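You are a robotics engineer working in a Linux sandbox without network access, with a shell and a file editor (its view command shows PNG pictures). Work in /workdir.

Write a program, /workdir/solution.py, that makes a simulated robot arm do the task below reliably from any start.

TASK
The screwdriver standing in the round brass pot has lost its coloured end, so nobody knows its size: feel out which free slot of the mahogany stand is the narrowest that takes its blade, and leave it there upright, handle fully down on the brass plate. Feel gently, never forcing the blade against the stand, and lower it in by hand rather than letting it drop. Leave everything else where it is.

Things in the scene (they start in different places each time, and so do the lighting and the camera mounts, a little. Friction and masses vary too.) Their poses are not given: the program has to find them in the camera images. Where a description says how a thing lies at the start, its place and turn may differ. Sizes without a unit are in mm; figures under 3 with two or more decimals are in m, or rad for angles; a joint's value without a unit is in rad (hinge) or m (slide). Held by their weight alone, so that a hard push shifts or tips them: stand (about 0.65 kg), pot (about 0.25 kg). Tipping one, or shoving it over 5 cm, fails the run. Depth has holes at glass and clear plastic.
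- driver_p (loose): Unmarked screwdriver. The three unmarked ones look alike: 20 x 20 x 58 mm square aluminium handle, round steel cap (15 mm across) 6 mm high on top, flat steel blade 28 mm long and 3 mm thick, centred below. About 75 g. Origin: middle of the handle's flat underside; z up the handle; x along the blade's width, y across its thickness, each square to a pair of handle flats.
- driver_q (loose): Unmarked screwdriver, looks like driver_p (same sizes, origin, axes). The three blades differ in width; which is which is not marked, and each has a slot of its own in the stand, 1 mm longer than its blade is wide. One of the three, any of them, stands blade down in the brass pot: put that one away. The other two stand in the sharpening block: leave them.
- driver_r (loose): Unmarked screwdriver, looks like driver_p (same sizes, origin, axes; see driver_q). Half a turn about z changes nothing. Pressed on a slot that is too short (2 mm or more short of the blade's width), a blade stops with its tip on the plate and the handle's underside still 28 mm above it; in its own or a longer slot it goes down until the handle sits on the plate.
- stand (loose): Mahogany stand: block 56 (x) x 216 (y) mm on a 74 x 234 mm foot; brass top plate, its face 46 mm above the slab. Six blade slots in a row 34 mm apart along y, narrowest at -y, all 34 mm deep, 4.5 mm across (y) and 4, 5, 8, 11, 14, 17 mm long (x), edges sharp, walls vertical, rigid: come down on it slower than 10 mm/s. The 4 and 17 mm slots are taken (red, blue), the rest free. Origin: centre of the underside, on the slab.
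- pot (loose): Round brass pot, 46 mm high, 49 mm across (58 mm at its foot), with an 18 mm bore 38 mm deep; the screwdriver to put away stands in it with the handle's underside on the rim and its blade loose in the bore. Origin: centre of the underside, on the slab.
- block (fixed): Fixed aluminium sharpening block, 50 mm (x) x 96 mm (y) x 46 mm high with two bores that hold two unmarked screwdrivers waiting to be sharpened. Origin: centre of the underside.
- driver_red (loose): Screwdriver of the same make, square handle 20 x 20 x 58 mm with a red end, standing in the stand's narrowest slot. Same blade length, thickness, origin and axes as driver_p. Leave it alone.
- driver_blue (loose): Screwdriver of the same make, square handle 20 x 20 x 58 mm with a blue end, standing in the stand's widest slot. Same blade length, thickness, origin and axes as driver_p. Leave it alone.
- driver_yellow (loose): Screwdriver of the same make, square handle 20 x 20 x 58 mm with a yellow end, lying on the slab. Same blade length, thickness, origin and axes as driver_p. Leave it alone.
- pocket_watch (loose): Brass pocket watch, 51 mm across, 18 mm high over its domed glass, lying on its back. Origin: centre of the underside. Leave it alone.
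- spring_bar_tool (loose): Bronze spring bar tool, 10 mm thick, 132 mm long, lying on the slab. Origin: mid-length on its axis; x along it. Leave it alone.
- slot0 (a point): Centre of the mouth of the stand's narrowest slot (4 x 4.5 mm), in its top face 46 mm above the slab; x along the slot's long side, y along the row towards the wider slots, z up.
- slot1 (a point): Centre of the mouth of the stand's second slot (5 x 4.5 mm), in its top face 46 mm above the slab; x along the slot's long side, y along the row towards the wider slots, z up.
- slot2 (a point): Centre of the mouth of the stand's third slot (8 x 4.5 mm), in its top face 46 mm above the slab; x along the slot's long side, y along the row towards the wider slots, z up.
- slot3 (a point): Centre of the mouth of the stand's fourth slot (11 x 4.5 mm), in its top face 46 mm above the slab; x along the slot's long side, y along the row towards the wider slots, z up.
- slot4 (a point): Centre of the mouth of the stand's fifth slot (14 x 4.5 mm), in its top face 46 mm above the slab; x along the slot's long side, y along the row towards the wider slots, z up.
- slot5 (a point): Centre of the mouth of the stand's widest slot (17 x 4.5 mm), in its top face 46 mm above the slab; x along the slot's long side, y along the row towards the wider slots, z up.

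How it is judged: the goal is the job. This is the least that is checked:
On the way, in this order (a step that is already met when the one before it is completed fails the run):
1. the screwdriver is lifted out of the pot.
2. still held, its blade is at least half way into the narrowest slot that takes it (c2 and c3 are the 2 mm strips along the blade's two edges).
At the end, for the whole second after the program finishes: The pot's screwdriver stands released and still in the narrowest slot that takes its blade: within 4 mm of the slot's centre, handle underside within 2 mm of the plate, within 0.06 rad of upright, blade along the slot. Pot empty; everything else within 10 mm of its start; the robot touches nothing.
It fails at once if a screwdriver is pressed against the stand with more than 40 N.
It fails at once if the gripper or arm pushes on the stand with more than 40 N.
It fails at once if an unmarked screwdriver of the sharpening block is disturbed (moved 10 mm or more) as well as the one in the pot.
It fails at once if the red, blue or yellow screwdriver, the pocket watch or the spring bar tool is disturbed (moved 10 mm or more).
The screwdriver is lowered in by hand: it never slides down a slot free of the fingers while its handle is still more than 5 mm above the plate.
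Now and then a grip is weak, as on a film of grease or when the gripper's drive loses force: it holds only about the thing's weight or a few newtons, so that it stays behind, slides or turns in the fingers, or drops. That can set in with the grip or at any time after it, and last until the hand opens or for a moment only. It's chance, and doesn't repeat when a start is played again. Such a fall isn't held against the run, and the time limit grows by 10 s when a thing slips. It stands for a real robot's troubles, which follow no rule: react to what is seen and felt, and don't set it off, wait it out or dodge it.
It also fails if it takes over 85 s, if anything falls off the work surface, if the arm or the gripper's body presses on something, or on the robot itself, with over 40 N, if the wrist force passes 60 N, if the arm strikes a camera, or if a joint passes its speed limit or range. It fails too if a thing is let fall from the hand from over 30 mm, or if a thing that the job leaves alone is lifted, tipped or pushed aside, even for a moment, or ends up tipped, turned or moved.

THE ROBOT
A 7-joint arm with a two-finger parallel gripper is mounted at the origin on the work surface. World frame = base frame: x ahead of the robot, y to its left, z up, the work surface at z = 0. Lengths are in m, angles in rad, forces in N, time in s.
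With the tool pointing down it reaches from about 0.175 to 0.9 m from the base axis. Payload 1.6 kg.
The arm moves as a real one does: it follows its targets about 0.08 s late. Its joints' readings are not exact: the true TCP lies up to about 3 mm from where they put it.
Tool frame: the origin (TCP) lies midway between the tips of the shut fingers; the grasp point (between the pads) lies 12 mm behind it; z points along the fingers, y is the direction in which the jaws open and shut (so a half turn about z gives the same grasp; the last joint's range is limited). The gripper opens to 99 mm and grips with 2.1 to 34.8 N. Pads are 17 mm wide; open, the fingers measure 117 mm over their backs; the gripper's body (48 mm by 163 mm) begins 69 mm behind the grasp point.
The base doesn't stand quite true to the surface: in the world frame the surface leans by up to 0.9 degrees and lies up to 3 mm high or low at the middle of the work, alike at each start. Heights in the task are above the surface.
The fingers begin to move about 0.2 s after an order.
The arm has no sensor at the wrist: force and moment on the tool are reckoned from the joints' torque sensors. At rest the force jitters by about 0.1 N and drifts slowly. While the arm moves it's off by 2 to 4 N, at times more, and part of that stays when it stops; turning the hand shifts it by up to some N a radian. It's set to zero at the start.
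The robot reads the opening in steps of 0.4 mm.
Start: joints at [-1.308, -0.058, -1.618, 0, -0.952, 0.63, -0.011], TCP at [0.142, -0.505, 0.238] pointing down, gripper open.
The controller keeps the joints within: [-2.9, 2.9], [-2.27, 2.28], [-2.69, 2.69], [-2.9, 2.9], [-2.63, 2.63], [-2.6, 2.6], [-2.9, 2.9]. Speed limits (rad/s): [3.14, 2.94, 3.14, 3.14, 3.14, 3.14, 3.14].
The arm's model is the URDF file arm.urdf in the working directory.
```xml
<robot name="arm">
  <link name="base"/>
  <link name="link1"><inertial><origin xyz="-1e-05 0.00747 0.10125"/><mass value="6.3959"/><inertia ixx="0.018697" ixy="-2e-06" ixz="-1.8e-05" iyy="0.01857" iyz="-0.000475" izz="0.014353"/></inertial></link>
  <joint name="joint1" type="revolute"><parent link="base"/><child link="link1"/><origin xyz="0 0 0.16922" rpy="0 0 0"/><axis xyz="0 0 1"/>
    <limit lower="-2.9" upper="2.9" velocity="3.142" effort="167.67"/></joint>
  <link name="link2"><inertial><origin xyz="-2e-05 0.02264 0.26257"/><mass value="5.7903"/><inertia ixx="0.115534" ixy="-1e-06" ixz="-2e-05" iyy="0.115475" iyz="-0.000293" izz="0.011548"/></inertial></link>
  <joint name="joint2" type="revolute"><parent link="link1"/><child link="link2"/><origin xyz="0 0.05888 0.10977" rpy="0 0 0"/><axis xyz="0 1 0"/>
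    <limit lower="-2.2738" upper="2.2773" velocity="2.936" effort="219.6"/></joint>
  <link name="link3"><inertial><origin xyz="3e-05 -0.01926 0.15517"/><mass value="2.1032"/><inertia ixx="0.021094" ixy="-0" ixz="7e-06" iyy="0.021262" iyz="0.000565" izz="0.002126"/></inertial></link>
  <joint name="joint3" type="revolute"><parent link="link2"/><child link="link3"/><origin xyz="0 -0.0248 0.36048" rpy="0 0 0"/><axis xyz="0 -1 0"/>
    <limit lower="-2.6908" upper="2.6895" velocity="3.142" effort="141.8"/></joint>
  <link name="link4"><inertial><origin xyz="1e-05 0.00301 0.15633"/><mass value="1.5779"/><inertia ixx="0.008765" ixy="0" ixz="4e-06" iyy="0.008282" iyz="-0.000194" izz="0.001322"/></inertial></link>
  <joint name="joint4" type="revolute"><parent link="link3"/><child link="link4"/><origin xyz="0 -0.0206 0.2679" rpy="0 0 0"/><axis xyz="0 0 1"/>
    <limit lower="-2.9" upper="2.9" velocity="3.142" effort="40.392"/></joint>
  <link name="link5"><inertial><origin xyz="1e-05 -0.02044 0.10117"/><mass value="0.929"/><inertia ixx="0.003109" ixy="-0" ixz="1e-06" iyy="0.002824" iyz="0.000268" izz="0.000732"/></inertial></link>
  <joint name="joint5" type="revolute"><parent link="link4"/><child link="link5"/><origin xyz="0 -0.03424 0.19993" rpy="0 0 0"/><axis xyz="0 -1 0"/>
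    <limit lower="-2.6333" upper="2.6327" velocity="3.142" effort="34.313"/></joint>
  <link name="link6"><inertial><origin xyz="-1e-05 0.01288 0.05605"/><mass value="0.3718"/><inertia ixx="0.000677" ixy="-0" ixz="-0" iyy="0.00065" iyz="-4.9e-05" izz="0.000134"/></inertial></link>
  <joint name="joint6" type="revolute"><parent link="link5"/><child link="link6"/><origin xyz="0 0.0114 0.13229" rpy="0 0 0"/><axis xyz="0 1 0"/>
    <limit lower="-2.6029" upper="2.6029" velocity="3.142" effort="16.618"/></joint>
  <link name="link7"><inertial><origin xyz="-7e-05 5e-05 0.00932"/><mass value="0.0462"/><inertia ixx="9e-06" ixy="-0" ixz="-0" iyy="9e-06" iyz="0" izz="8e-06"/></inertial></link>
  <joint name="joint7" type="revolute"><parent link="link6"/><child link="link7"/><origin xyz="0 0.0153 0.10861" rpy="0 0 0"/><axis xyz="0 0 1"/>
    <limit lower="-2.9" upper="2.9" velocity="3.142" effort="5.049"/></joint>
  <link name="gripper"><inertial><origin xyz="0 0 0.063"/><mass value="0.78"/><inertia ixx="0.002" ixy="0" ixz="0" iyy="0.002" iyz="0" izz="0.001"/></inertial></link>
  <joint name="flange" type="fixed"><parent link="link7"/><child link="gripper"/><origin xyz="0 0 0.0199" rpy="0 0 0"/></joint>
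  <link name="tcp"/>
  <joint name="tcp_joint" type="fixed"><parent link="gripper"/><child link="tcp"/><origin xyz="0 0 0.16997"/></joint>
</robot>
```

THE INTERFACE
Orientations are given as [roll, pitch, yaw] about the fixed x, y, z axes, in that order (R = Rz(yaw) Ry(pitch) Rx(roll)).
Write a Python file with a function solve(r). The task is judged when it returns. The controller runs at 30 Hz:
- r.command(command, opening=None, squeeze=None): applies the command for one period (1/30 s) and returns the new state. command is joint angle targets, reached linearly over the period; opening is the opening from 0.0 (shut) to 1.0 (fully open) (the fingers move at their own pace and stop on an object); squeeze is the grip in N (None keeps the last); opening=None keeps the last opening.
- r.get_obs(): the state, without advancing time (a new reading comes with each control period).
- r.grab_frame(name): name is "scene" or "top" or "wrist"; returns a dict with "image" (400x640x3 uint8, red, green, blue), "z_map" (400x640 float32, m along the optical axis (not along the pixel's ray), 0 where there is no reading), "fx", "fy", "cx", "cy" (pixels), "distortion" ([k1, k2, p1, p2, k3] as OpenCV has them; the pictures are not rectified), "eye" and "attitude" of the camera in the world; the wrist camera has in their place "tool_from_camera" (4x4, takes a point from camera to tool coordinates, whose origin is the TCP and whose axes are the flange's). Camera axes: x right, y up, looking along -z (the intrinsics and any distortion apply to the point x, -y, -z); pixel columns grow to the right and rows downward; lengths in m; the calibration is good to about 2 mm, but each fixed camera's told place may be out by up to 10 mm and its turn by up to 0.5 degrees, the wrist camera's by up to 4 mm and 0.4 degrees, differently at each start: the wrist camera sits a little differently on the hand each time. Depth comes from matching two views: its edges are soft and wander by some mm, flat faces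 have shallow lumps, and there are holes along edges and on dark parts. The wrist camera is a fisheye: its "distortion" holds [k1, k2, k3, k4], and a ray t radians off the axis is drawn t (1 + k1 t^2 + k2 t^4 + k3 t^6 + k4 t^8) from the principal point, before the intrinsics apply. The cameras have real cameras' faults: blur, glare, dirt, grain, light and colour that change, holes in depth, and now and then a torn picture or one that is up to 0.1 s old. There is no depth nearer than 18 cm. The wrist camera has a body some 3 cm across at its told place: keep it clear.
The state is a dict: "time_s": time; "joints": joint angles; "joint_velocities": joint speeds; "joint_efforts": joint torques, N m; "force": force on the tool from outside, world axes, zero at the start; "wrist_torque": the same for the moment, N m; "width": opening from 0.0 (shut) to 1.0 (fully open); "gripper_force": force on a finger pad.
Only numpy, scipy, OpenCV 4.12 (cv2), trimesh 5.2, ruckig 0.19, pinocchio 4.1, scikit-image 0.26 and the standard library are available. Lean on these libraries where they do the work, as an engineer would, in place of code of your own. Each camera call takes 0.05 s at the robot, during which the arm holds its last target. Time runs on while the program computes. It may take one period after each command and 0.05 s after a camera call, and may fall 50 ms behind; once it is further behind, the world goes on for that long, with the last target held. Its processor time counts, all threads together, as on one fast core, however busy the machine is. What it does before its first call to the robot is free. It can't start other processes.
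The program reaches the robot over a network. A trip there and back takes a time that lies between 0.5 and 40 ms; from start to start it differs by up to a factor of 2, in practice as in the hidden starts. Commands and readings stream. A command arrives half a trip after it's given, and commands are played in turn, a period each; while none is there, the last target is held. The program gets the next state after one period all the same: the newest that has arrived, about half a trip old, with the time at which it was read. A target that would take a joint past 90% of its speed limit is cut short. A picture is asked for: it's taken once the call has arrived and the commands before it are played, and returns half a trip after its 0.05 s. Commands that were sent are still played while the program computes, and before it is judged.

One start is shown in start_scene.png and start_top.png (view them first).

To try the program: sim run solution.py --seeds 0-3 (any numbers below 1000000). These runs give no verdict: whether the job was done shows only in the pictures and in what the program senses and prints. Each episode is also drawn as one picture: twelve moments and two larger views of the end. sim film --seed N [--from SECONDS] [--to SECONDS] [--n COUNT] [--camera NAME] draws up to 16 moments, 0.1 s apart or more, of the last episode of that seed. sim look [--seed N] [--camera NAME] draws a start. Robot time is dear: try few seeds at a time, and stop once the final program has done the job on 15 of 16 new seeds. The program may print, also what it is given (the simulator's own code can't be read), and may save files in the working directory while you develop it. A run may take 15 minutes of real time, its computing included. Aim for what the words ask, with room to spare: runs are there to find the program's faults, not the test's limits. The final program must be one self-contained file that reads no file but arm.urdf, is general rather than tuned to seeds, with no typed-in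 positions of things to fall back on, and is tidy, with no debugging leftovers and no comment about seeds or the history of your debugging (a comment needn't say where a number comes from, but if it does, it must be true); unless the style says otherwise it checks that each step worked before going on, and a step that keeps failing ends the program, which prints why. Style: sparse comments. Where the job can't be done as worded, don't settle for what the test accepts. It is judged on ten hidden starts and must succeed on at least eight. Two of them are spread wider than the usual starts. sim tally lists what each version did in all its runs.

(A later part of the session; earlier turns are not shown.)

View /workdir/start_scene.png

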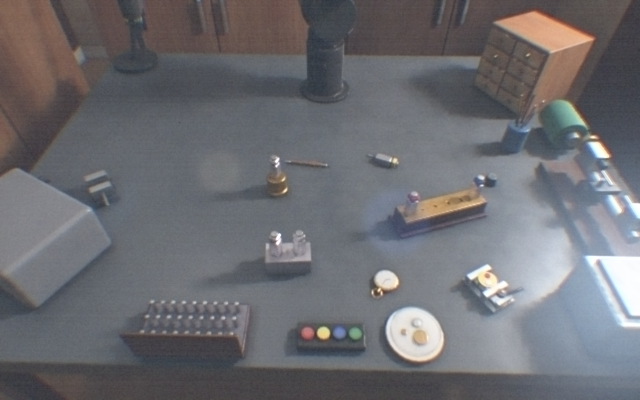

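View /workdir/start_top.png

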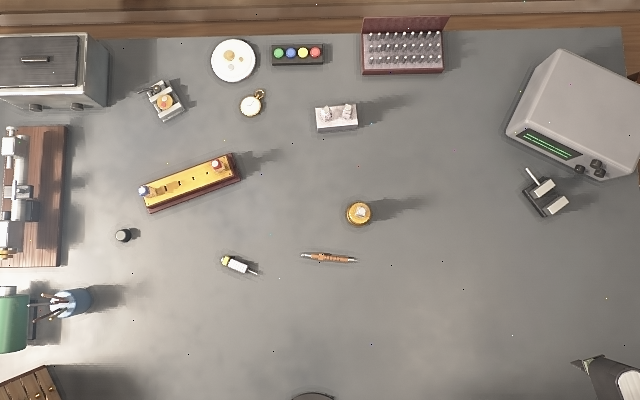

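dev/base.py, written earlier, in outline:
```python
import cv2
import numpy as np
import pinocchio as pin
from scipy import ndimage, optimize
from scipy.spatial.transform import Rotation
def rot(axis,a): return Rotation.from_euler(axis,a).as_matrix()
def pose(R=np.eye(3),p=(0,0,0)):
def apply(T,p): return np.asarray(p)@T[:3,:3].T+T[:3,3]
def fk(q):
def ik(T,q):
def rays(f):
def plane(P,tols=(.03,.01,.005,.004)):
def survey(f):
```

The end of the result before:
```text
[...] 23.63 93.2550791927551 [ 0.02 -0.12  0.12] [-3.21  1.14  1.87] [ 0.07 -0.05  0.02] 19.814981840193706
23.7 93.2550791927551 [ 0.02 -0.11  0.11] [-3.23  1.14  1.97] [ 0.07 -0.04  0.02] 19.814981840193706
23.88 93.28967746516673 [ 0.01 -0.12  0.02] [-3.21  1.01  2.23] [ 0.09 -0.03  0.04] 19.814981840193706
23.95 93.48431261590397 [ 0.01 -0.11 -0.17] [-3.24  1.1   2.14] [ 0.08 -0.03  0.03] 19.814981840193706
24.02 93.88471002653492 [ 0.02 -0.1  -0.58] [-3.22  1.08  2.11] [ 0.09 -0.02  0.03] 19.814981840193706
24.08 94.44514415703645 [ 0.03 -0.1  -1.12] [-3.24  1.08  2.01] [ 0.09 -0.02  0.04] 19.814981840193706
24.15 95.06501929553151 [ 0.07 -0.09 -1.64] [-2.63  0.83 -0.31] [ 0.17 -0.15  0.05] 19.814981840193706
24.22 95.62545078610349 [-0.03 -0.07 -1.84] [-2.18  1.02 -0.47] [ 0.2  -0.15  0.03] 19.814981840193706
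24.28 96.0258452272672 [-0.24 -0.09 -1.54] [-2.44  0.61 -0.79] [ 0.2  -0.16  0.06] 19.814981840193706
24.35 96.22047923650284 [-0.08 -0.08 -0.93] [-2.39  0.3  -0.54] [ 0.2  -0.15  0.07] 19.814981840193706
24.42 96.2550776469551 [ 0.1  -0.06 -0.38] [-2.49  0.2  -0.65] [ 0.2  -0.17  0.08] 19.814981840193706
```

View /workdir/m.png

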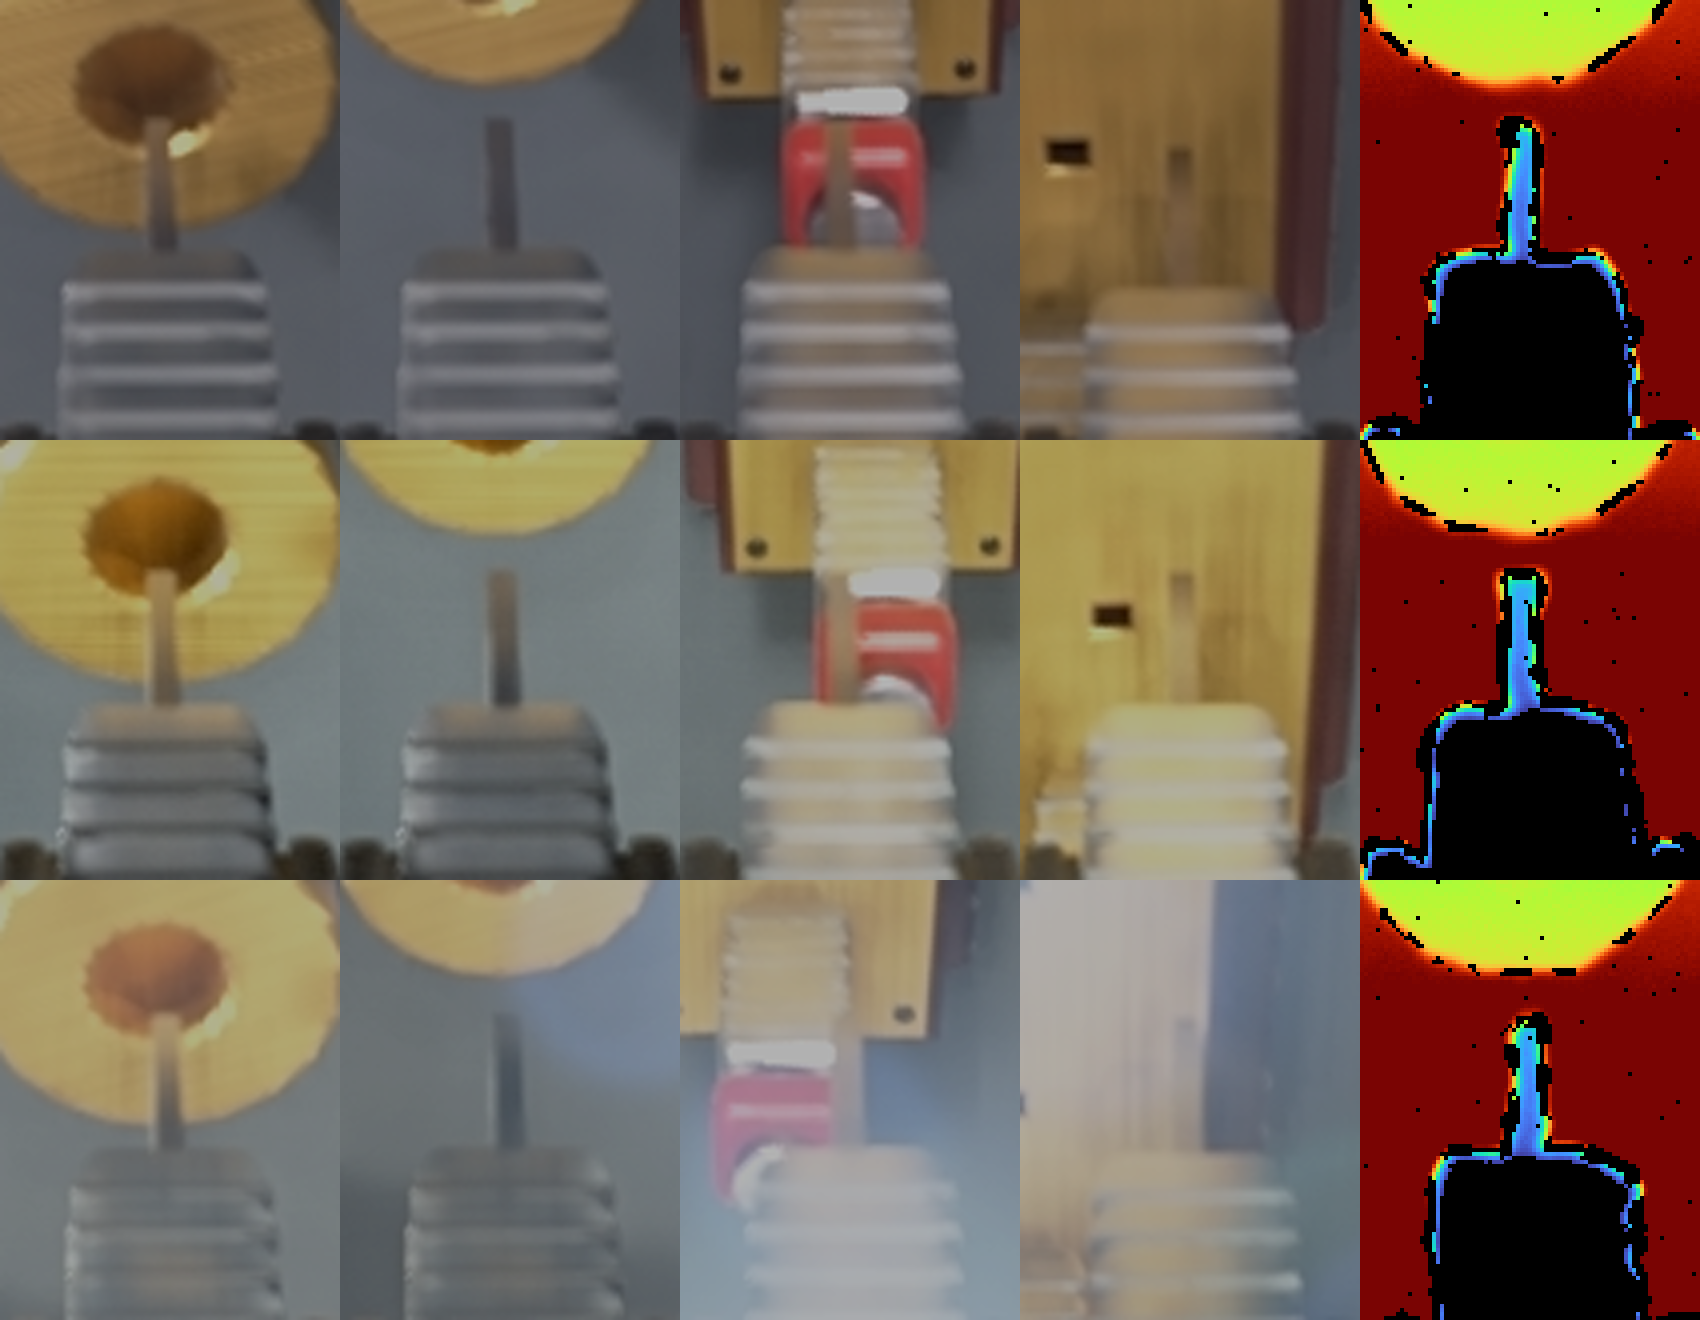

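```bash
cd /workdir; cat > dev/v5.py <<'E'
import sys,glob,pickle,time;sys.path.insert(0,'dev')
from base import *
np.set_printoptions(precision=2,suppress=True,linewidth=200)
for k,fn in enumerate(sorted(glob.glob('data/e2_*'))):
    d=pickle.load(open(fn,'rb'));print(fn)
    t0=[f['obs']['time_s'] for f in d['fr'] if f['name']=='side'][-1]
    print([(f['name'],round(f['obs']['gripper_force'],1)) for f in d['fr']])
    for q,o in d['log'][:d['hit']:3]:
      if o['time_s']>t0-.2:
        print(round(o['time_s'],2),round(fk(q)[2,3]*1e3,2),(fk(np.array(o['joints']))[:3,3]-fk(q)[:3,3])*1e3,o['force'],o['wrist_torque'],round(o['gripper_force'],1))
E
python dev/v5.py
```

```text
data/e2_4c188c85.pkl
[('pot', 0.0), ('pot', 0.0), ('turn', 0.0), ('turn', 0.0), ('turn', 0.0), ('pre', 0.0), ('at', 0.0), ('closed', 29.9), ('lift', 19.5), ('lift', 19.5), ('lift2', 19.5), ('high', 19.5), ('s1_20', 19.5), ('s1_7', 19.5), ('s1_7', 19.5), ('side', 19.5), ('side', 19.5), ('touch', 19.5), ('touch', 19.5), ('off', 19.5), ('s3_7', 19.5)]
20.02 107.63 [ 0.3  -0.14 -0.14] [-1.52 -0.96 -1.11] [ 0.23  0.07 -0.09] 19.5
20.24 107.5 [ 0.26 -0.16  0.45] [-2.29 -1.52 -1.69] [ 0.23  0.1  -0.12] 19.5
20.34 107.1 [ 0.16 -0.21  0.74] [-2.65 -1.47 -1.54] [ 0.23  0.12 -0.15] 19.5
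20.44 106.7 [ 0.05 -0.24  0.93] [-2.48 -1.22 -1.92] [ 0.27  0.1  -0.14] 19.5
20.54 106.3 [-0.01 -0.24  0.85] [-2.27 -1.55 -1.99] [ 0.25  0.1  -0.13] 19.5
20.64 105.9 [-0.02 -0.14  0.61] [-2.11 -1.49 -2.01] [ 0.25  0.09 -0.11] 19.5
20.74 105.5 [-0.06 -0.05  0.47] [-2.61 -1.67 -1.51] [ 0.22  0.11 -0.13] 19.5
20.84 105.1 [-0.05 -0.01  0.38] [-2.53 -1.8  -2.01] [ 0.24  0.11 -0.14] 19.5
20.94 104.7 [-0.07  0.01  0.36] [-2.05 -1.53 -1.87] [ 0.25  0.09 -0.11] 19.5
21.04 104.3 [-0.03 -0.    0.36] [-2.08 -1.52 -1.88] [ 0.24  0.09 -0.11] 19.5
21.14 103.9 [-0.01  0.01  0.37] [-2.34 -1.63 -1.82] [ 0.24  0.11 -0.13] 19.5
21.24 103.5 [-0.04 -0.01  0.32] [-2.58 -1.89 -1.5 ] [ 0.2   0.12 -0.14] 19.5
21.34 103.1 [-0.01  0.01  0.36] [-2.31 -2.   -1.47] [ 0.19  0.11 -0.13] 19.5
21.44 102.7 [-0.01  0.03  0.35] [-1.97 -2.37 -1.49] [ 0.19  0.08 -0.1 ] 19.5
21.54 102.3 [-0.01  0.02  0.36] [-1.95 -2.29 -1.58] [ 0.19  0.08 -0.1 ] 19.5
21.64 101.9 [-0.    0.04  0.36] [-2.17 -2.52 -1.54] [ 0.18  0.1  -0.11] 19.5
21.74 101.5 [-0.01  0.03  0.35] [-1.88 -2.34 -1.24] [ 0.18  0.09 -0.1 ] 19.5
21.84 101.1 [-0.02  0.03  0.36] [-1.96 -2.09 -0.75] [ 0.15  0.09 -0.1 ] 19.5
21.94 100.7 [-0.01  0.06  0.37] [-1.93 -2.26 -0.8 ] [ 0.14  0.09 -0.1 ] 19.5
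22.04 100.3 [-0.    0.05  0.35] [-1.59 -2.15 -1.08] [ 0.17  0.08 -0.08] 19.5
22.14 99.9 [0.01 0.07 0.36] [-1.95 -2.48 -1.32] [ 0.16  0.09 -0.1 ] 19.5
22.24 99.5 [-0.02  0.06  0.35] [-1.94 -2.4  -1.13] [ 0.16  0.09 -0.1 ] 19.5
22.34 99.1 [-0.    0.05  0.35] [-1.76 -1.91 -0.69] [ 0.15  0.08 -0.09] 19.5
22.44 98.7 [-0.02  0.09  0.36] [-2.02 -1.9  -0.86] [ 0.16  0.09 -0.11] 19.5
22.54 98.3 [-0.04  0.08  0.34] [-2.16 -2.18 -0.66] [ 0.14  0.1  -0.11] 19.5
22.64 97.9 [-0.02  0.08  0.35] [-2.08 -2.4  -0.92] [ 0.15  0.1  -0.11] 19.5
22.74 97.5 [-0.02  0.09  0.36] [-1.91 -2.26 -0.62] [ 0.14  0.09 -0.1 ] 19.5
22.84 97.1 [-0.02  0.07  0.35] [-2.02 -1.78 -1.01] [ 0.19  0.09 -0.11] 19.5
22.94 96.7 [-0.03  0.1   0.34] [-1.57 -1.87 -0.67] [ 0.17  0.07 -0.08] 19.5
23.04 96.3 [-0.04  0.1   0.34] [-1.13 -2.24 -0.7 ] [ 0.14  0.05 -0.05] 19.5
23.14 95.9 [-0.03  0.1   0.35] [-1.39 -1.94 -0.93] [ 0.17  0.06 -0.08] 19.5
23.24 95.5 [-0.05  0.09  0.35] [-1.07 -1.41 -0.87] [ 0.19  0.05 -0.05] 19.5
23.34 95.1 [-0.02  0.15  0.38] [-0.7  -1.97 -0.92] [ 0.17  0.04 -0.03] 19.5
23.44 94.7 [-0.03  0.14  0.34] [-0.92 -2.03 -1.4 ] [ 0.2   0.04 -0.05] 19.5
23.54 94.3 [-0.05  0.12  0.35] [-0.96 -1.86 -1.65] [ 0.21  0.04 -0.04] 19.5
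23.64 93.9 [-0.04  0.09  0.35] [-0.74 -1.75 -1.69] [ 0.22  0.02 -0.03] 19.5
23.74 93.5 [-0.    0.06  0.35] [-1.16 -1.45 -1.42] [ 0.22  0.05 -0.06] 19.5
23.84 93.1 [-0.01  0.01  0.36] [-1.55 -1.43 -1.03] [ 0.2   0.07 -0.08] 19.5
23.94 92.7 [0.01 0.01 0.36] [-1.57 -1.34 -0.97] [ 0.21  0.07 -0.09] 19.5
24.04 92.3 [ 0.09 -0.07  0.6 ] [-1.77 -1.46  1.52] [ 0.07  0.13 -0.09] 19.5
24.14 91.9 [ 0.1  -0.08  0.8 ] [-2.13 -1.37  1.33] [ 0.07  0.19 -0.12] 19.5
24.24 91.5 [ 0.08 -0.04  0.67] [-2.63 -1.2   1.63] [ 0.06  0.19 -0.15] 19.5
24.34 91.1 [ 0.07 -0.01  0.53] [-2.73 -0.8   1.61] [ 0.08  0.2  -0.16] 19.5
24.44 90.7 [ 0.05 -0.02  0.45] [-2.66 -0.97  1.65] [ 0.07  0.19 -0.14] 19.5
24.54 90.3 [ 0.08 -0.02  0.42] [-2.42 -1.21  1.58] [ 0.07  0.17 -0.14] 19.5
24.64 89.9 [ 0.05 -0.02  0.39] [-2.38 -1.24  1.58] [ 0.07  0.17 -0.13] 19.5
24.74 89.5 [ 0.05 -0.    0.38] [-2.7  -1.41  1.54] [ 0.06  0.17 -0.15] 19.5
24.84 89.1 [0.04 0.02 0.35] [-2.58 -1.25  0.98] [ 0.1   0.17 -0.14] 19.5
24.94 88.7 [0.03 0.04 0.35] [-2.53 -1.25  1.02] [ 0.1   0.16 -0.14] 19.5
25.04 88.3 [0.03 0.05 0.36] [-2.61 -0.5   1.12] [ 0.13  0.17 -0.16] 19.5
25.14 87.9 [0.03 0.07 0.35] [-2.79 -0.54  1.27] [ 0.12  0.16 -0.16] 19.5
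data/e2_6eaa68eb.pkl
[('pot', 0.0), ('pot', 0.0), ('turn', 0.0), ('turn', 0.0), ('turn', 0.0), ('pre', 0.0), ('at', 0.0), ('closed', 29.9), ('lift', 29.9), ('lift', 29.9), ('lift2', 29.9), ('high', 29.9), ('s1_20', 29.9), ('s1_7', 29.9), ('s1_7', 29.9), ('side', 29.9), ('side', 29.9), ('touch', 29.9), ('touch', 29.9), ('off', 29.9), ('s3_7', 29.9)]
20.04 100.85 [ 0.3  -0.15 -0.22] [ 7.42  5.28 -1.62] [ 1.11 -1.21 -0.14] 29.9
20.27 100.71 [ 0.23 -0.21  0.49] [ 7.37  5.58 -1.4 ] [ 1.16 -1.19 -0.15] 29.9
20.37 100.31 [ 0.13 -0.25  0.78] [ 7.5   5.56 -1.5 ] [ 1.16 -1.23 -0.15] 29.9
20.47 99.91 [ 0.02 -0.28  0.99] [ 7.8   6.01 -1.21] [ 1.22 -1.27 -0.16] 29.9
20.57 99.51 [ 0.02 -0.29  0.93] [ 7.91  5.69 -1.23] [ 1.18 -1.28 -0.15] 29.9
20.67 99.11 [ 0.02 -0.25  0.65] [ 7.73  5.66 -1.35] [ 1.17 -1.26 -0.16] 29.9
20.77 98.71 [-0.03 -0.16  0.44] [ 7.34  5.61 -1.38] [ 1.17 -1.2  -0.15] 29.9
20.87 98.31 [-0.06 -0.1   0.33] [ 7.57  5.27 -0.83] [ 1.12 -1.21 -0.14] 29.9
20.97 97.91 [-0.03 -0.04  0.33] [ 7.07  5.36 -0.74] [ 1.12 -1.14 -0.15] 29.9
21.07 97.51 [-0.04  0.04  0.32] [ 6.42  5.51 -0.69] [ 1.15 -1.03 -0.15] 29.9
21.17 97.11 [-0.04  0.02  0.31] [ 6.06  5.7  -0.43] [ 1.17 -0.97 -0.17] 29.9
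21.27 96.71 [-0.04  0.05  0.32] [ 6.21  5.48 -0.31] [ 1.12 -0.99 -0.15] 29.9
21.37 96.31 [ 0.   -0.    0.34] [ 6.24  5.6  -0.5 ] [ 1.14 -1.   -0.16] 29.9
21.47 95.91 [-0.02  0.02  0.3 ] [ 6.53  5.68 -0.42] [ 1.17 -1.04 -0.16] 29.9
21.57 95.51 [-0.01  0.03  0.33] [ 6.2   5.93 -0.15] [ 1.2  -0.98 -0.17] 29.9
21.67 95.11 [-0.01  0.03  0.31] [6.32 6.26 0.13] [ 1.25 -1.   -0.18] 29.9
21.77 94.71 [-0.01  0.03  0.3 ] [6.46 6.13 0.5 ] [ 1.22 -0.99 -0.17] 29.9
21.87 94.31 [-0.01  0.05  0.32] [6.43 6.21 0.55] [ 1.23 -0.99 -0.18] 29.9
21.97 93.91 [-0.    0.04  0.32] [6.58 6.07 0.67] [ 1.23 -1.01 -0.18] 29.9
22.07 93.51 [-0.03  0.05  0.31] [7.04 6.44 0.49] [ 1.3  -1.08 -0.19] 29.9
22.17 93.11 [-0.01  0.05  0.34] [7.02 6.3  0.55] [ 1.25 -1.07 -0.18] 29.9
22.27 92.71 [-0.01  0.08  0.32] [7.39 6.57 0.49] [ 1.31 -1.14 -0.19] 29.9
22.37 92.31 [-0.02  0.05  0.32] [7.53 6.91 0.62] [ 1.34 -1.13 -0.2 ] 29.9
22.47 91.91 [-0.01  0.07  0.32] [7.18 6.79 0.42] [ 1.33 -1.11 -0.2 ] 29.9
22.57 91.51 [-0.02  0.04  0.3 ] [7.2  6.64 0.47] [ 1.31 -1.11 -0.19] 29.9
22.67 91.11 [-0.03  0.11  0.29] [7.25 6.66 0.19] [ 1.31 -1.13 -0.18] 29.9
22.77 90.71 [-0.02  0.1   0.33] [7.24 6.68 0.21] [ 1.31 -1.14 -0.19] 29.9
22.87 90.31 [-0.04  0.09  0.29] [ 7.53  6.25 -0.09] [ 1.24 -1.2  -0.18] 29.9
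22.97 89.91 [-0.03  0.09  0.31] [ 7.95  6.18 -0.16] [ 1.24 -1.25 -0.17] 29.9
23.07 89.51 [-0.03  0.09  0.32] [8.06 6.26 0.28] [ 1.25 -1.26 -0.17] 29.9
23.17 89.11 [-0.03  0.09  0.32] [7.59 6.08 0.28] [ 1.22 -1.18 -0.17] 29.9
23.27 88.71 [-0.03  0.13  0.32] [7.52 5.91 0.84] [ 1.2  -1.15 -0.16] 29.9
23.37 88.31 [-0.03  0.11  0.31] [7.22 5.53 0.58] [ 1.15 -1.12 -0.15] 29.9
23.47 87.91 [-0.03  0.11  0.33] [7.27 5.66 0.8 ] [ 1.16 -1.12 -0.16] 29.9
23.57 87.51 [-0.01  0.09  0.4 ] [7.36 5.78 2.72] [ 1.07 -1.11 -0.16] 29.9
data/e2_fa87821a.pkl
[('pot', 0.0), ('pot', 0.0), ('turn', 0.0), ('turn', 0.0), ('turn', 0.0), ('pre', 0.0), ('at', 0.0), ('closed', 30.0), ('lift', 30.0), ('lift', 30.0), ('lift2', 30.0), ('high', 20.6), ('s1_20', 20.6), ('s1_7', 20.6), ('s1_7', 20.6), ('side', 20.6), ('side', 20.6), ('touch', 20.6), ('touch', 20.6), ('off', 20.6), ('s3_7', 20.6)]
19.98 105.39 [ 0.28 -0.05 -0.06] [-2.22  2.37 -2.14] [ 0.07 -0.26 -0.07] 20.6
20.2 105.26 [ 0.24 -0.06  0.51] [-2.72  2.04 -2.57] [ 0.06 -0.3  -0.02] 20.6
20.3 104.86 [ 0.07 -0.06  0.76] [-2.75  1.99 -2.58] [ 0.07 -0.3  -0.02] 20.6
20.4 104.46 [-0.08 -0.07  0.9 ] [-2.53  1.98 -2.69] [ 0.06 -0.31 -0.02] 20.6
20.5 104.06 [-0.08 -0.03  0.74] [-2.32  1.99 -2.53] [ 0.07 -0.28 -0.04] 20.6
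20.6 103.66 [-0.09 -0.06  0.52] [-2.3   1.77 -2.72] [ 0.07 -0.3  -0.03] 20.6
20.7 103.26 [-0.13 -0.06  0.37] [-2.17  1.77 -2.7 ] [ 0.07 -0.29 -0.02] 20.6
20.8 102.86 [-0.08 -0.04  0.34] [-2.38  1.62 -2.65] [ 0.08 -0.3  -0.02] 20.6
20.9 102.46 [-0.03 -0.04  0.34] [-2.56  1.48 -2.55] [ 0.09 -0.29 -0.  ] 20.6
21.0 102.06 [-0.06 -0.04  0.34] [-2.41  2.03 -2.53] [ 0.07 -0.29 -0.03] 20.6
21.1 101.66 [ 0.   -0.01  0.32] [-2.13  2.64 -2.8 ] [ 0.04 -0.29 -0.09] 20.6
21.2 101.26 [-0.   -0.03  0.33] [-2.73  2.24 -2.53] [ 0.06 -0.3  -0.04] 20.6
21.3 100.86 [-0.01 -0.01  0.32] [-2.52  2.5  -2.78] [ 0.04 -0.31 -0.06] 20.6
21.4 100.46 [-0.   -0.03  0.32] [-2.34  2.39 -2.86] [ 0.04 -0.31 -0.07] 20.6
21.5 100.06 [0.01 0.01 0.33] [-2.27  2.43 -2.57] [ 0.06 -0.28 -0.07] 20.6
21.6 99.66 [0.03 0.   0.33] [-2.32  2.28 -2.4 ] [ 0.06 -0.28 -0.06] 20.6
21.7 99.26 [0.   0.02 0.32] [-2.15  2.17 -2.02] [ 0.09 -0.24 -0.06] 20.6
21.8 98.86 [-0.01  0.02  0.31] [-2.14  2.11 -2.16] [ 0.09 -0.26 -0.06] 20.6
21.9 98.46 [0.01 0.03 0.31] [-2.03  1.48 -2.29] [ 0.1  -0.26 -0.02] 20.6
22.0 98.06 [0.01 0.04 0.32] [-1.76  1.08 -2.28] [ 0.11 -0.25  0.  ] 20.6
22.1 97.66 [-0.02  0.03  0.31] [-1.66  1.08 -2.32] [ 0.11 -0.25 -0.01] 20.6
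22.2 97.26 [0.02 0.03 0.35] [-1.89  1.75 -2.02] [ 0.1  -0.24 -0.05] 20.6
22.3 96.86 [0.04 0.03 0.34] [-1.65  1.65 -1.87] [ 0.11 -0.22 -0.04] 20.6
22.4 96.46 [0.01 0.04 0.3 ] [-1.53  1.1  -1.92] [ 0.13 -0.21 -0.02] 20.6
22.5 96.06 [0.01 0.03 0.31] [-2.01  0.71 -2.12] [ 0.13 -0.24  0.03] 20.6
22.6 95.66 [-0.    0.05  0.31] [-2.11  0.18 -2.51] [ 0.14 -0.28  0.07] 20.6
22.7 95.26 [0.01 0.07 0.31] [-1.97  0.49 -1.98] [ 0.14 -0.24  0.05] 20.6
22.8 94.86 [0.01 0.07 0.32] [-2.1   0.41 -1.84] [ 0.16 -0.23  0.05] 20.6
22.9 94.46 [0.02 0.08 0.31] [-2.02  0.68 -1.7 ] [ 0.15 -0.21  0.04] 20.6
23.0 94.06 [0.01 0.08 0.31] [-2.19  0.7  -1.41] [ 0.17 -0.2   0.04] 20.6
23.1 93.66 [0.03 0.04 0.42] [-2.44  1.03  0.8 ] [ 0.11 -0.13  0.04] 20.6
23.2 93.26 [ 0.04 -0.05  0.7 ] [-2.81  0.86  1.66] [ 0.07 -0.04  0.03] 20.6
```

```bash
cd /workdir; cat > dev/v6.py <<'E'
import sys,glob,pickle,time;sys.path.insert(0,'dev')
from base import *
np.set_printoptions(precision=2,suppress=True,linewidth=200)
for k,fn in enumerate(sorted(glob.glob('data/e2_*'))):
    d=pickle.load(open(fn,'rb'));print(fn,[(f['name'],round(f['obs']['time_s'],1)) for f in d['fr']]);g=0;w=0
    for q,o in d['log']:
      if o['time_s']>10 and (abs(o['gripper_force']-g)>.3 or o['width']!=w):
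        g=o['gripper_force'];w=o['width'];print(round(o['time_s'],2),round(g,1),round(w*99,1),end=' | ')
    print()
E
python dev/v6.py
```

View /workdir/pics/film_15_3.png

```text
data/e2_4c188c85.pkl [('pot', 3.0), ('pot', 3.1), ('turn', 4.7), ('turn', 6.4), ('turn', 8.0), ('pre', 9.8), ('at', 11.2), ('closed', 12.2), ('lift', 13.6), ('lift', 13.6), ('lift2', 14.6), ('high', 16.9), ('s1_20', 18.2), ('s1_7', 19.2), ('s1_7', 19.3), ('side', 20.1), ('side', 20.2), ('touch', 25.8), ('touch', 25.8), ('off', 26.8), ('s3_7', 28.1)]
10.03 0.0 54.4 | 11.39 0.0 53.6 | 11.43 0.0 48.6 | 11.46 0.0 41.6 | 11.49 0.0 33.8 | 11.53 0.0 25.3 | 11.56 29.9 19.8 | 12.29 21.6 19.8 | 12.32 19.9 19.8 | 12.36 19.6 19.8 | 33.43 0.0 21.0 | 33.47 0.0 25.6 | 33.5 0.0 32.6 | 33.53 0.0 38.5 | 33.57 0.0 41.6 | 33.6 0.0 43.1 | 33.63 0.0 43.9 | 33.67 0.0 44.3 | 33.77 0.0 44.7 | 
data/e2_6eaa68eb.pkl [('pot', 3.0), ('pot', 3.1), ('turn', 4.8), ('turn', 6.4), ('turn', 8.1), ('pre', 9.9), ('at', 11.2), ('closed', 12.3), ('lift', 13.6), ('lift', 13.7), ('lift2', 14.6), ('high', 16.9), ('s1_20', 18.2), ('s1_7', 19.3), ('s1_7', 19.3), ('side', 20.2), ('side', 20.2), ('touch', 24.1), ('touch', 24.2), ('off', 25.1), ('s3_7', 26.4)]
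10.02 0.0 54.4 | 11.45 0.0 52.5 | 11.48 0.0 47.0 | 11.52 0.0 39.6 | 11.55 0.0 31.9 | 11.58 0.0 23.3 | 11.62 29.9 19.8 | 31.78 0.0 21.8 | 31.82 0.0 27.2 | 31.85 0.0 34.6 | 31.88 0.0 39.6 | 31.92 0.0 42.0 | 31.95 0.0 43.1 | 31.98 0.0 43.9 | 32.02 0.0 44.3 | 32.12 0.0 44.7 | 
data/e2_fa87821a.pkl [('pot', 3.0), ('pot', 3.1), ('turn', 4.8), ('turn', 6.4), ('turn', 8.0), ('pre', 9.9), ('at', 11.2), ('closed', 12.2), ('lift', 13.6), ('lift', 13.6), ('lift2', 14.6), ('high', 16.9), ('s1_20', 18.2), ('s1_7', 19.2), ('s1_7', 19.3), ('side', 20.1), ('side', 20.2), ('touch', 23.8), ('touch', 23.8), ('off', 24.7), ('s3_7', 26.1)]
10.03 0.0 54.4 | 11.42 0.0 52.5 | 11.45 0.0 47.0 | 11.48 0.0 39.6 | 11.52 0.0 31.9 | 11.55 0.0 23.3 | 11.58 30.0 19.8 | 14.98 23.5 19.8 | 15.02 21.3 19.8 | 15.05 20.8 19.8 | 31.4 0.0 21.8 | 31.43 0.0 27.2 | 31.47 0.0 34.6 | 31.5 0.0 39.6 | 31.53 0.0 42.0 | 31.57 0.0 43.5 | 31.6 0.0 43.9 | 31.63 0.0 44.3 | 31.73 0.0 44.7 |
```

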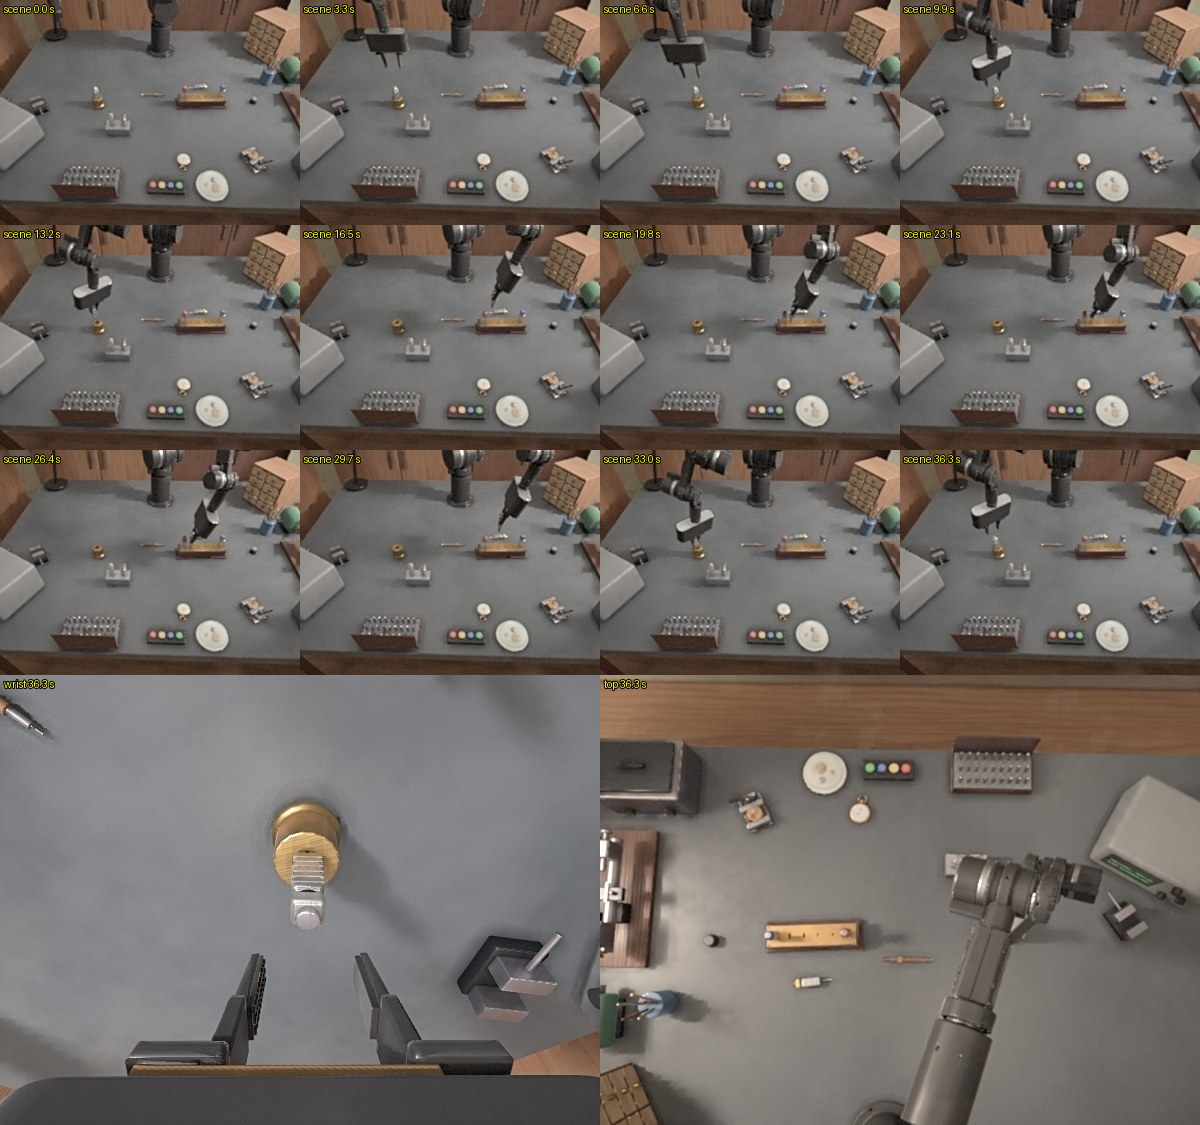

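```bash
cd /workdir; cat > dev/v7.py <<'E'
import sys,glob,pickle,time;sys.path.insert(0,'dev')
from base import *
np.set_printoptions(precision=2,suppress=True,linewidth=200)
rows=[]
for k,fn in enumerate(sorted(glob.glob('data/e2_*'))):
    d=pickle.load(open(fn,'rb'));print(fn);R=rays(d['fr'][0]);c,st,pt,H=survey(d['top']);ims=[]
    for f in d['fr']:
        z=f['z_map'];C=f['T']@f['tool_from_camera'];W=apply(C,R*z[...,None]);P=W[(z>.19)&(z<.5)]
        P=P[P[:,2]<.02];c=plane(P[::30],(.02,.006,.003,.002));h=W[...,2]-W[...,:2]@c[:2]-c[2];ok=z>0
        s=''
        if f['name'] in('pot','turn','pre'):
            near=ok&(np.linalg.norm(W[...,:2]-pt[1],axis=2)<.045)
            Q=W[near&(h>.098)];s=f'top {Q[:,:2].mean(0)*1e3} {np.percentile(h[near&(h>.098)],50)*1e3:.1f}'
            if len(ims)<5:
                v,u=np.argwhere(near&(h>.04)).mean(0).astype(int);im=cv2.applyColorMap((np.clip(h/.13,0,1)*255).astype('u1'),cv2.COLORMAP_TURBO);im[~ok]=0
                ims.append(cv2.resize(np.vstack([f['image'][v-50:v+50,u-50:u+50,::-1],im[v-50:v+50,u-50:u+50]]),None,fx=3,fy=3,interpolation=0))
        else:
            m=ok&(abs(h-.046)<.004);s=f'plate {np.median(h[m])*1e3:.2f} sd {h[m].std()*1e3:.2f}'
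        print(f['name'],np.degrees(c[:2]),'lvl %.2f'%(c@[*f['T'][:2,3],1]*1e3),'sd %.2f'%(h[ok&(abs(h)<.004)].std()*1e3),s)
    rows.append(np.hstack(ims))
cv2.imwrite('m.png',np.vstack(rows))
print(H.max(),[ (round(X0+i*CELL,2),round(Y0+j*CELL,2)) for i,j in np.argwhere(H[:,50:350]>.125)[::200]+[0,50]])
E
python dev/v7.py
```

View /workdir/m.png

```text
data/e2_4c188c85.pkl
pot [ 0.33 -0.63] lvl -0.45 sd 0.78 top [ 489.84 -293.36] 111.2
pot [ 0.32 -0.62] lvl -0.47 sd 0.79 top [ 489.77 -293.47] 111.1
turn [ 0.63 -0.78] lvl -0.43 sd 0.79 top [ 489.39 -296.65] 108.4
turn [ 0.34 -0.6 ] lvl -0.52 sd 0.79 top [ 492.13 -293.33] 108.4
turn [ 0.15 -0.88] lvl -0.45 sd 0.78 top [ 488.21 -290.59] 108.7
pre [ 0.23 -0.59] lvl -0.72 sd 0.81 top [ 491.97 -290.21] 106.7
at [ 0.24 -0.58] lvl -0.80 sd 0.70 plate 48.91 sd 2.20
closed [ 0.24 -0.59] lvl -0.78 sd 0.69 plate 48.82 sd 2.21
lift [ 0.22 -0.61] lvl -0.83 sd 0.78 plate 48.83 sd 2.12
lift [ 0.22 -0.6 ] lvl -0.79 sd 0.77 plate 48.79 sd 2.13
lift2 [ 0.22 -0.6 ] lvl -0.89 sd 0.84 plate 48.64 sd 2.11
high [ 0.21 -0.53] lvl -4.97 sd 0.91 plate 45.89 sd 1.11
s1_20 [ 0.21 -0.49] lvl -5.02 sd 0.80 plate 45.95 sd 0.95
s1_7 [ 0.19 -0.49] lvl -5.03 sd 0.78 plate 45.96 sd 0.94
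s1_7 [ 0.19 -0.49] lvl -5.00 sd 0.78 plate 45.93 sd 0.93
side [ 0.2  -0.49] lvl -4.98 sd 0.78 plate 45.96 sd 0.95
side [ 0.19 -0.5 ] lvl -5.05 sd 0.79 plate 45.94 sd 0.95
touch [ 0.2  -0.49] lvl -5.05 sd 0.75 plate 45.96 sd 0.98
touch [ 0.19 -0.49] lvl -5.06 sd 0.74 plate 45.97 sd 0.99
off [ 0.21 -0.49] lvl -5.00 sd 0.75 plate 45.94 sd 0.96
s3_7 [ 0.19 -0.46] lvl -5.88 sd 0.78 plate 45.96 sd 1.02
data/e2_6eaa68eb.pkl
pot [ 0.36 -0.67] lvl -7.28 sd 0.79 top [ 401.01 -155.29] 111.2
pot [ 0.34 -0.67] lvl -7.31 sd 0.79 top [ 401.26 -155.32] 111.1
turn [ 0.59 -0.72] lvl -7.12 sd 0.80 top [ 399.84 -157.8 ] 110.5
turn [ 0.38 -0.65] lvl -7.16 sd 0.79 top [ 403.02 -154.78] 110.5
turn [ 0.28 -0.84] lvl -7.16 sd 0.79 top [ 398.64 -152.7 ] 110.7
pre [ 0.41 -0.53] lvl -7.70 sd 0.80 top [ 401.93 -155.33] 107.7
at [ 0.43 -0.52] lvl -7.62 sd 0.71 plate 49.23 sd 2.00
closed [ 0.42 -0.53] lvl -7.64 sd 0.69 plate 49.20 sd 1.81
lift [ 0.4  -0.52] lvl -7.73 sd 0.76 plate 49.03 sd 1.93
lift [ 0.4  -0.53] lvl -7.73 sd 0.77 plate 49.02 sd 1.90
lift2 [ 0.4  -0.53] lvl -7.87 sd 0.81 plate 49.00 sd 1.98
high [ 0.23 -0.52] lvl -10.31 sd 0.91 plate 45.98 sd 1.08
s1_20 [ 0.23 -0.52] lvl -10.13 sd 0.82 plate 45.99 sd 0.97
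s1_7 [ 0.23 -0.51] lvl -10.19 sd 0.79 plate 46.03 sd 0.96
s1_7 [ 0.23 -0.52] lvl -10.18 sd 0.79 plate 46.06 sd 0.96
side [ 0.23 -0.51] lvl -10.10 sd 0.80 plate 46.02 sd 0.97
side [ 0.22 -0.53] lvl -10.28 sd 0.79 plate 46.07 sd 0.96
touch [ 0.22 -0.52] lvl -10.24 sd 0.77 plate 46.00 sd 0.96
touch [ 0.22 -0.51] lvl -10.22 sd 0.77 plate 46.01 sd 0.96
off [ 0.22 -0.52] lvl -10.21 sd 0.77 plate 46.06 sd 0.98
s3_7 [ 0.22 -0.49] lvl -10.99 sd 0.79 plate 46.00 sd 1.07
data/e2_fa87821a.pkl
pot [ 0.49 -0.91] lvl -2.93 sd 0.81 top [ 580.29 -201.6 ] 110.6
pot [ 0.5 -0.9] lvl -2.95 sd 0.81 top [ 580.38 -201.75] 110.5
turn [ 0.33 -0.85] lvl -2.77 sd 0.80 top [ 582.46 -200.59] 109.6
turn [ 0.5  -0.91] lvl -2.82 sd 0.81 top [ 581.61 -200.76] 110.1
turn [ 0.56 -0.75] lvl -2.92 sd 0.80 top [ 583.23 -201.3 ] 110.0
pre [ 0.53 -0.9 ] lvl -2.48 sd 0.84 top [ 582.74 -201.01] 107.1
at [ 0.49 -0.88] lvl -2.62 sd 0.75 plate 45.73 sd 1.88
closed [ 0.49 -0.88] lvl -2.62 sd 0.74 plate 45.71 sd 1.81
lift [ 0.5  -0.89] lvl -2.53 sd 0.81 plate 45.95 sd 1.81
lift [ 0.51 -0.91] lvl -2.55 sd 0.80 plate 46.05 sd 1.79
lift2 [ 0.49 -0.9 ] lvl -2.67 sd 0.87 plate 45.96 sd 1.78
high [ 0.63 -0.6 ] lvl -3.22 sd 0.88 plate 45.97 sd 1.32
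s1_20 [ 0.62 -0.58] lvl -3.28 sd 0.79 plate 45.93 sd 1.24
s1_7 [ 0.63 -0.57] lvl -3.28 sd 0.78 plate 45.91 sd 1.30
s1_7 [ 0.63 -0.56] lvl -3.29 sd 0.79 plate 45.92 sd 1.31
side [ 0.66 -0.57] lvl -3.04 sd 0.78 plate 45.93 sd 1.27
side [ 0.62 -0.56] lvl -3.35 sd 0.78 plate 45.96 sd 1.27
touch [ 0.61 -0.56] lvl -3.35 sd 0.76 plate 45.96 sd 1.33
touch [ 0.61 -0.56] lvl -3.37 sd 0.77 plate 45.97 sd 1.30
off [ 0.62 -0.56] lvl -3.33 sd 0.77 plate 45.95 sd 1.32
s3_7 [ 0.62 -0.54] lvl -4.09 sd 0.77 plate 45.95 sd 1.38
0.15 []
```

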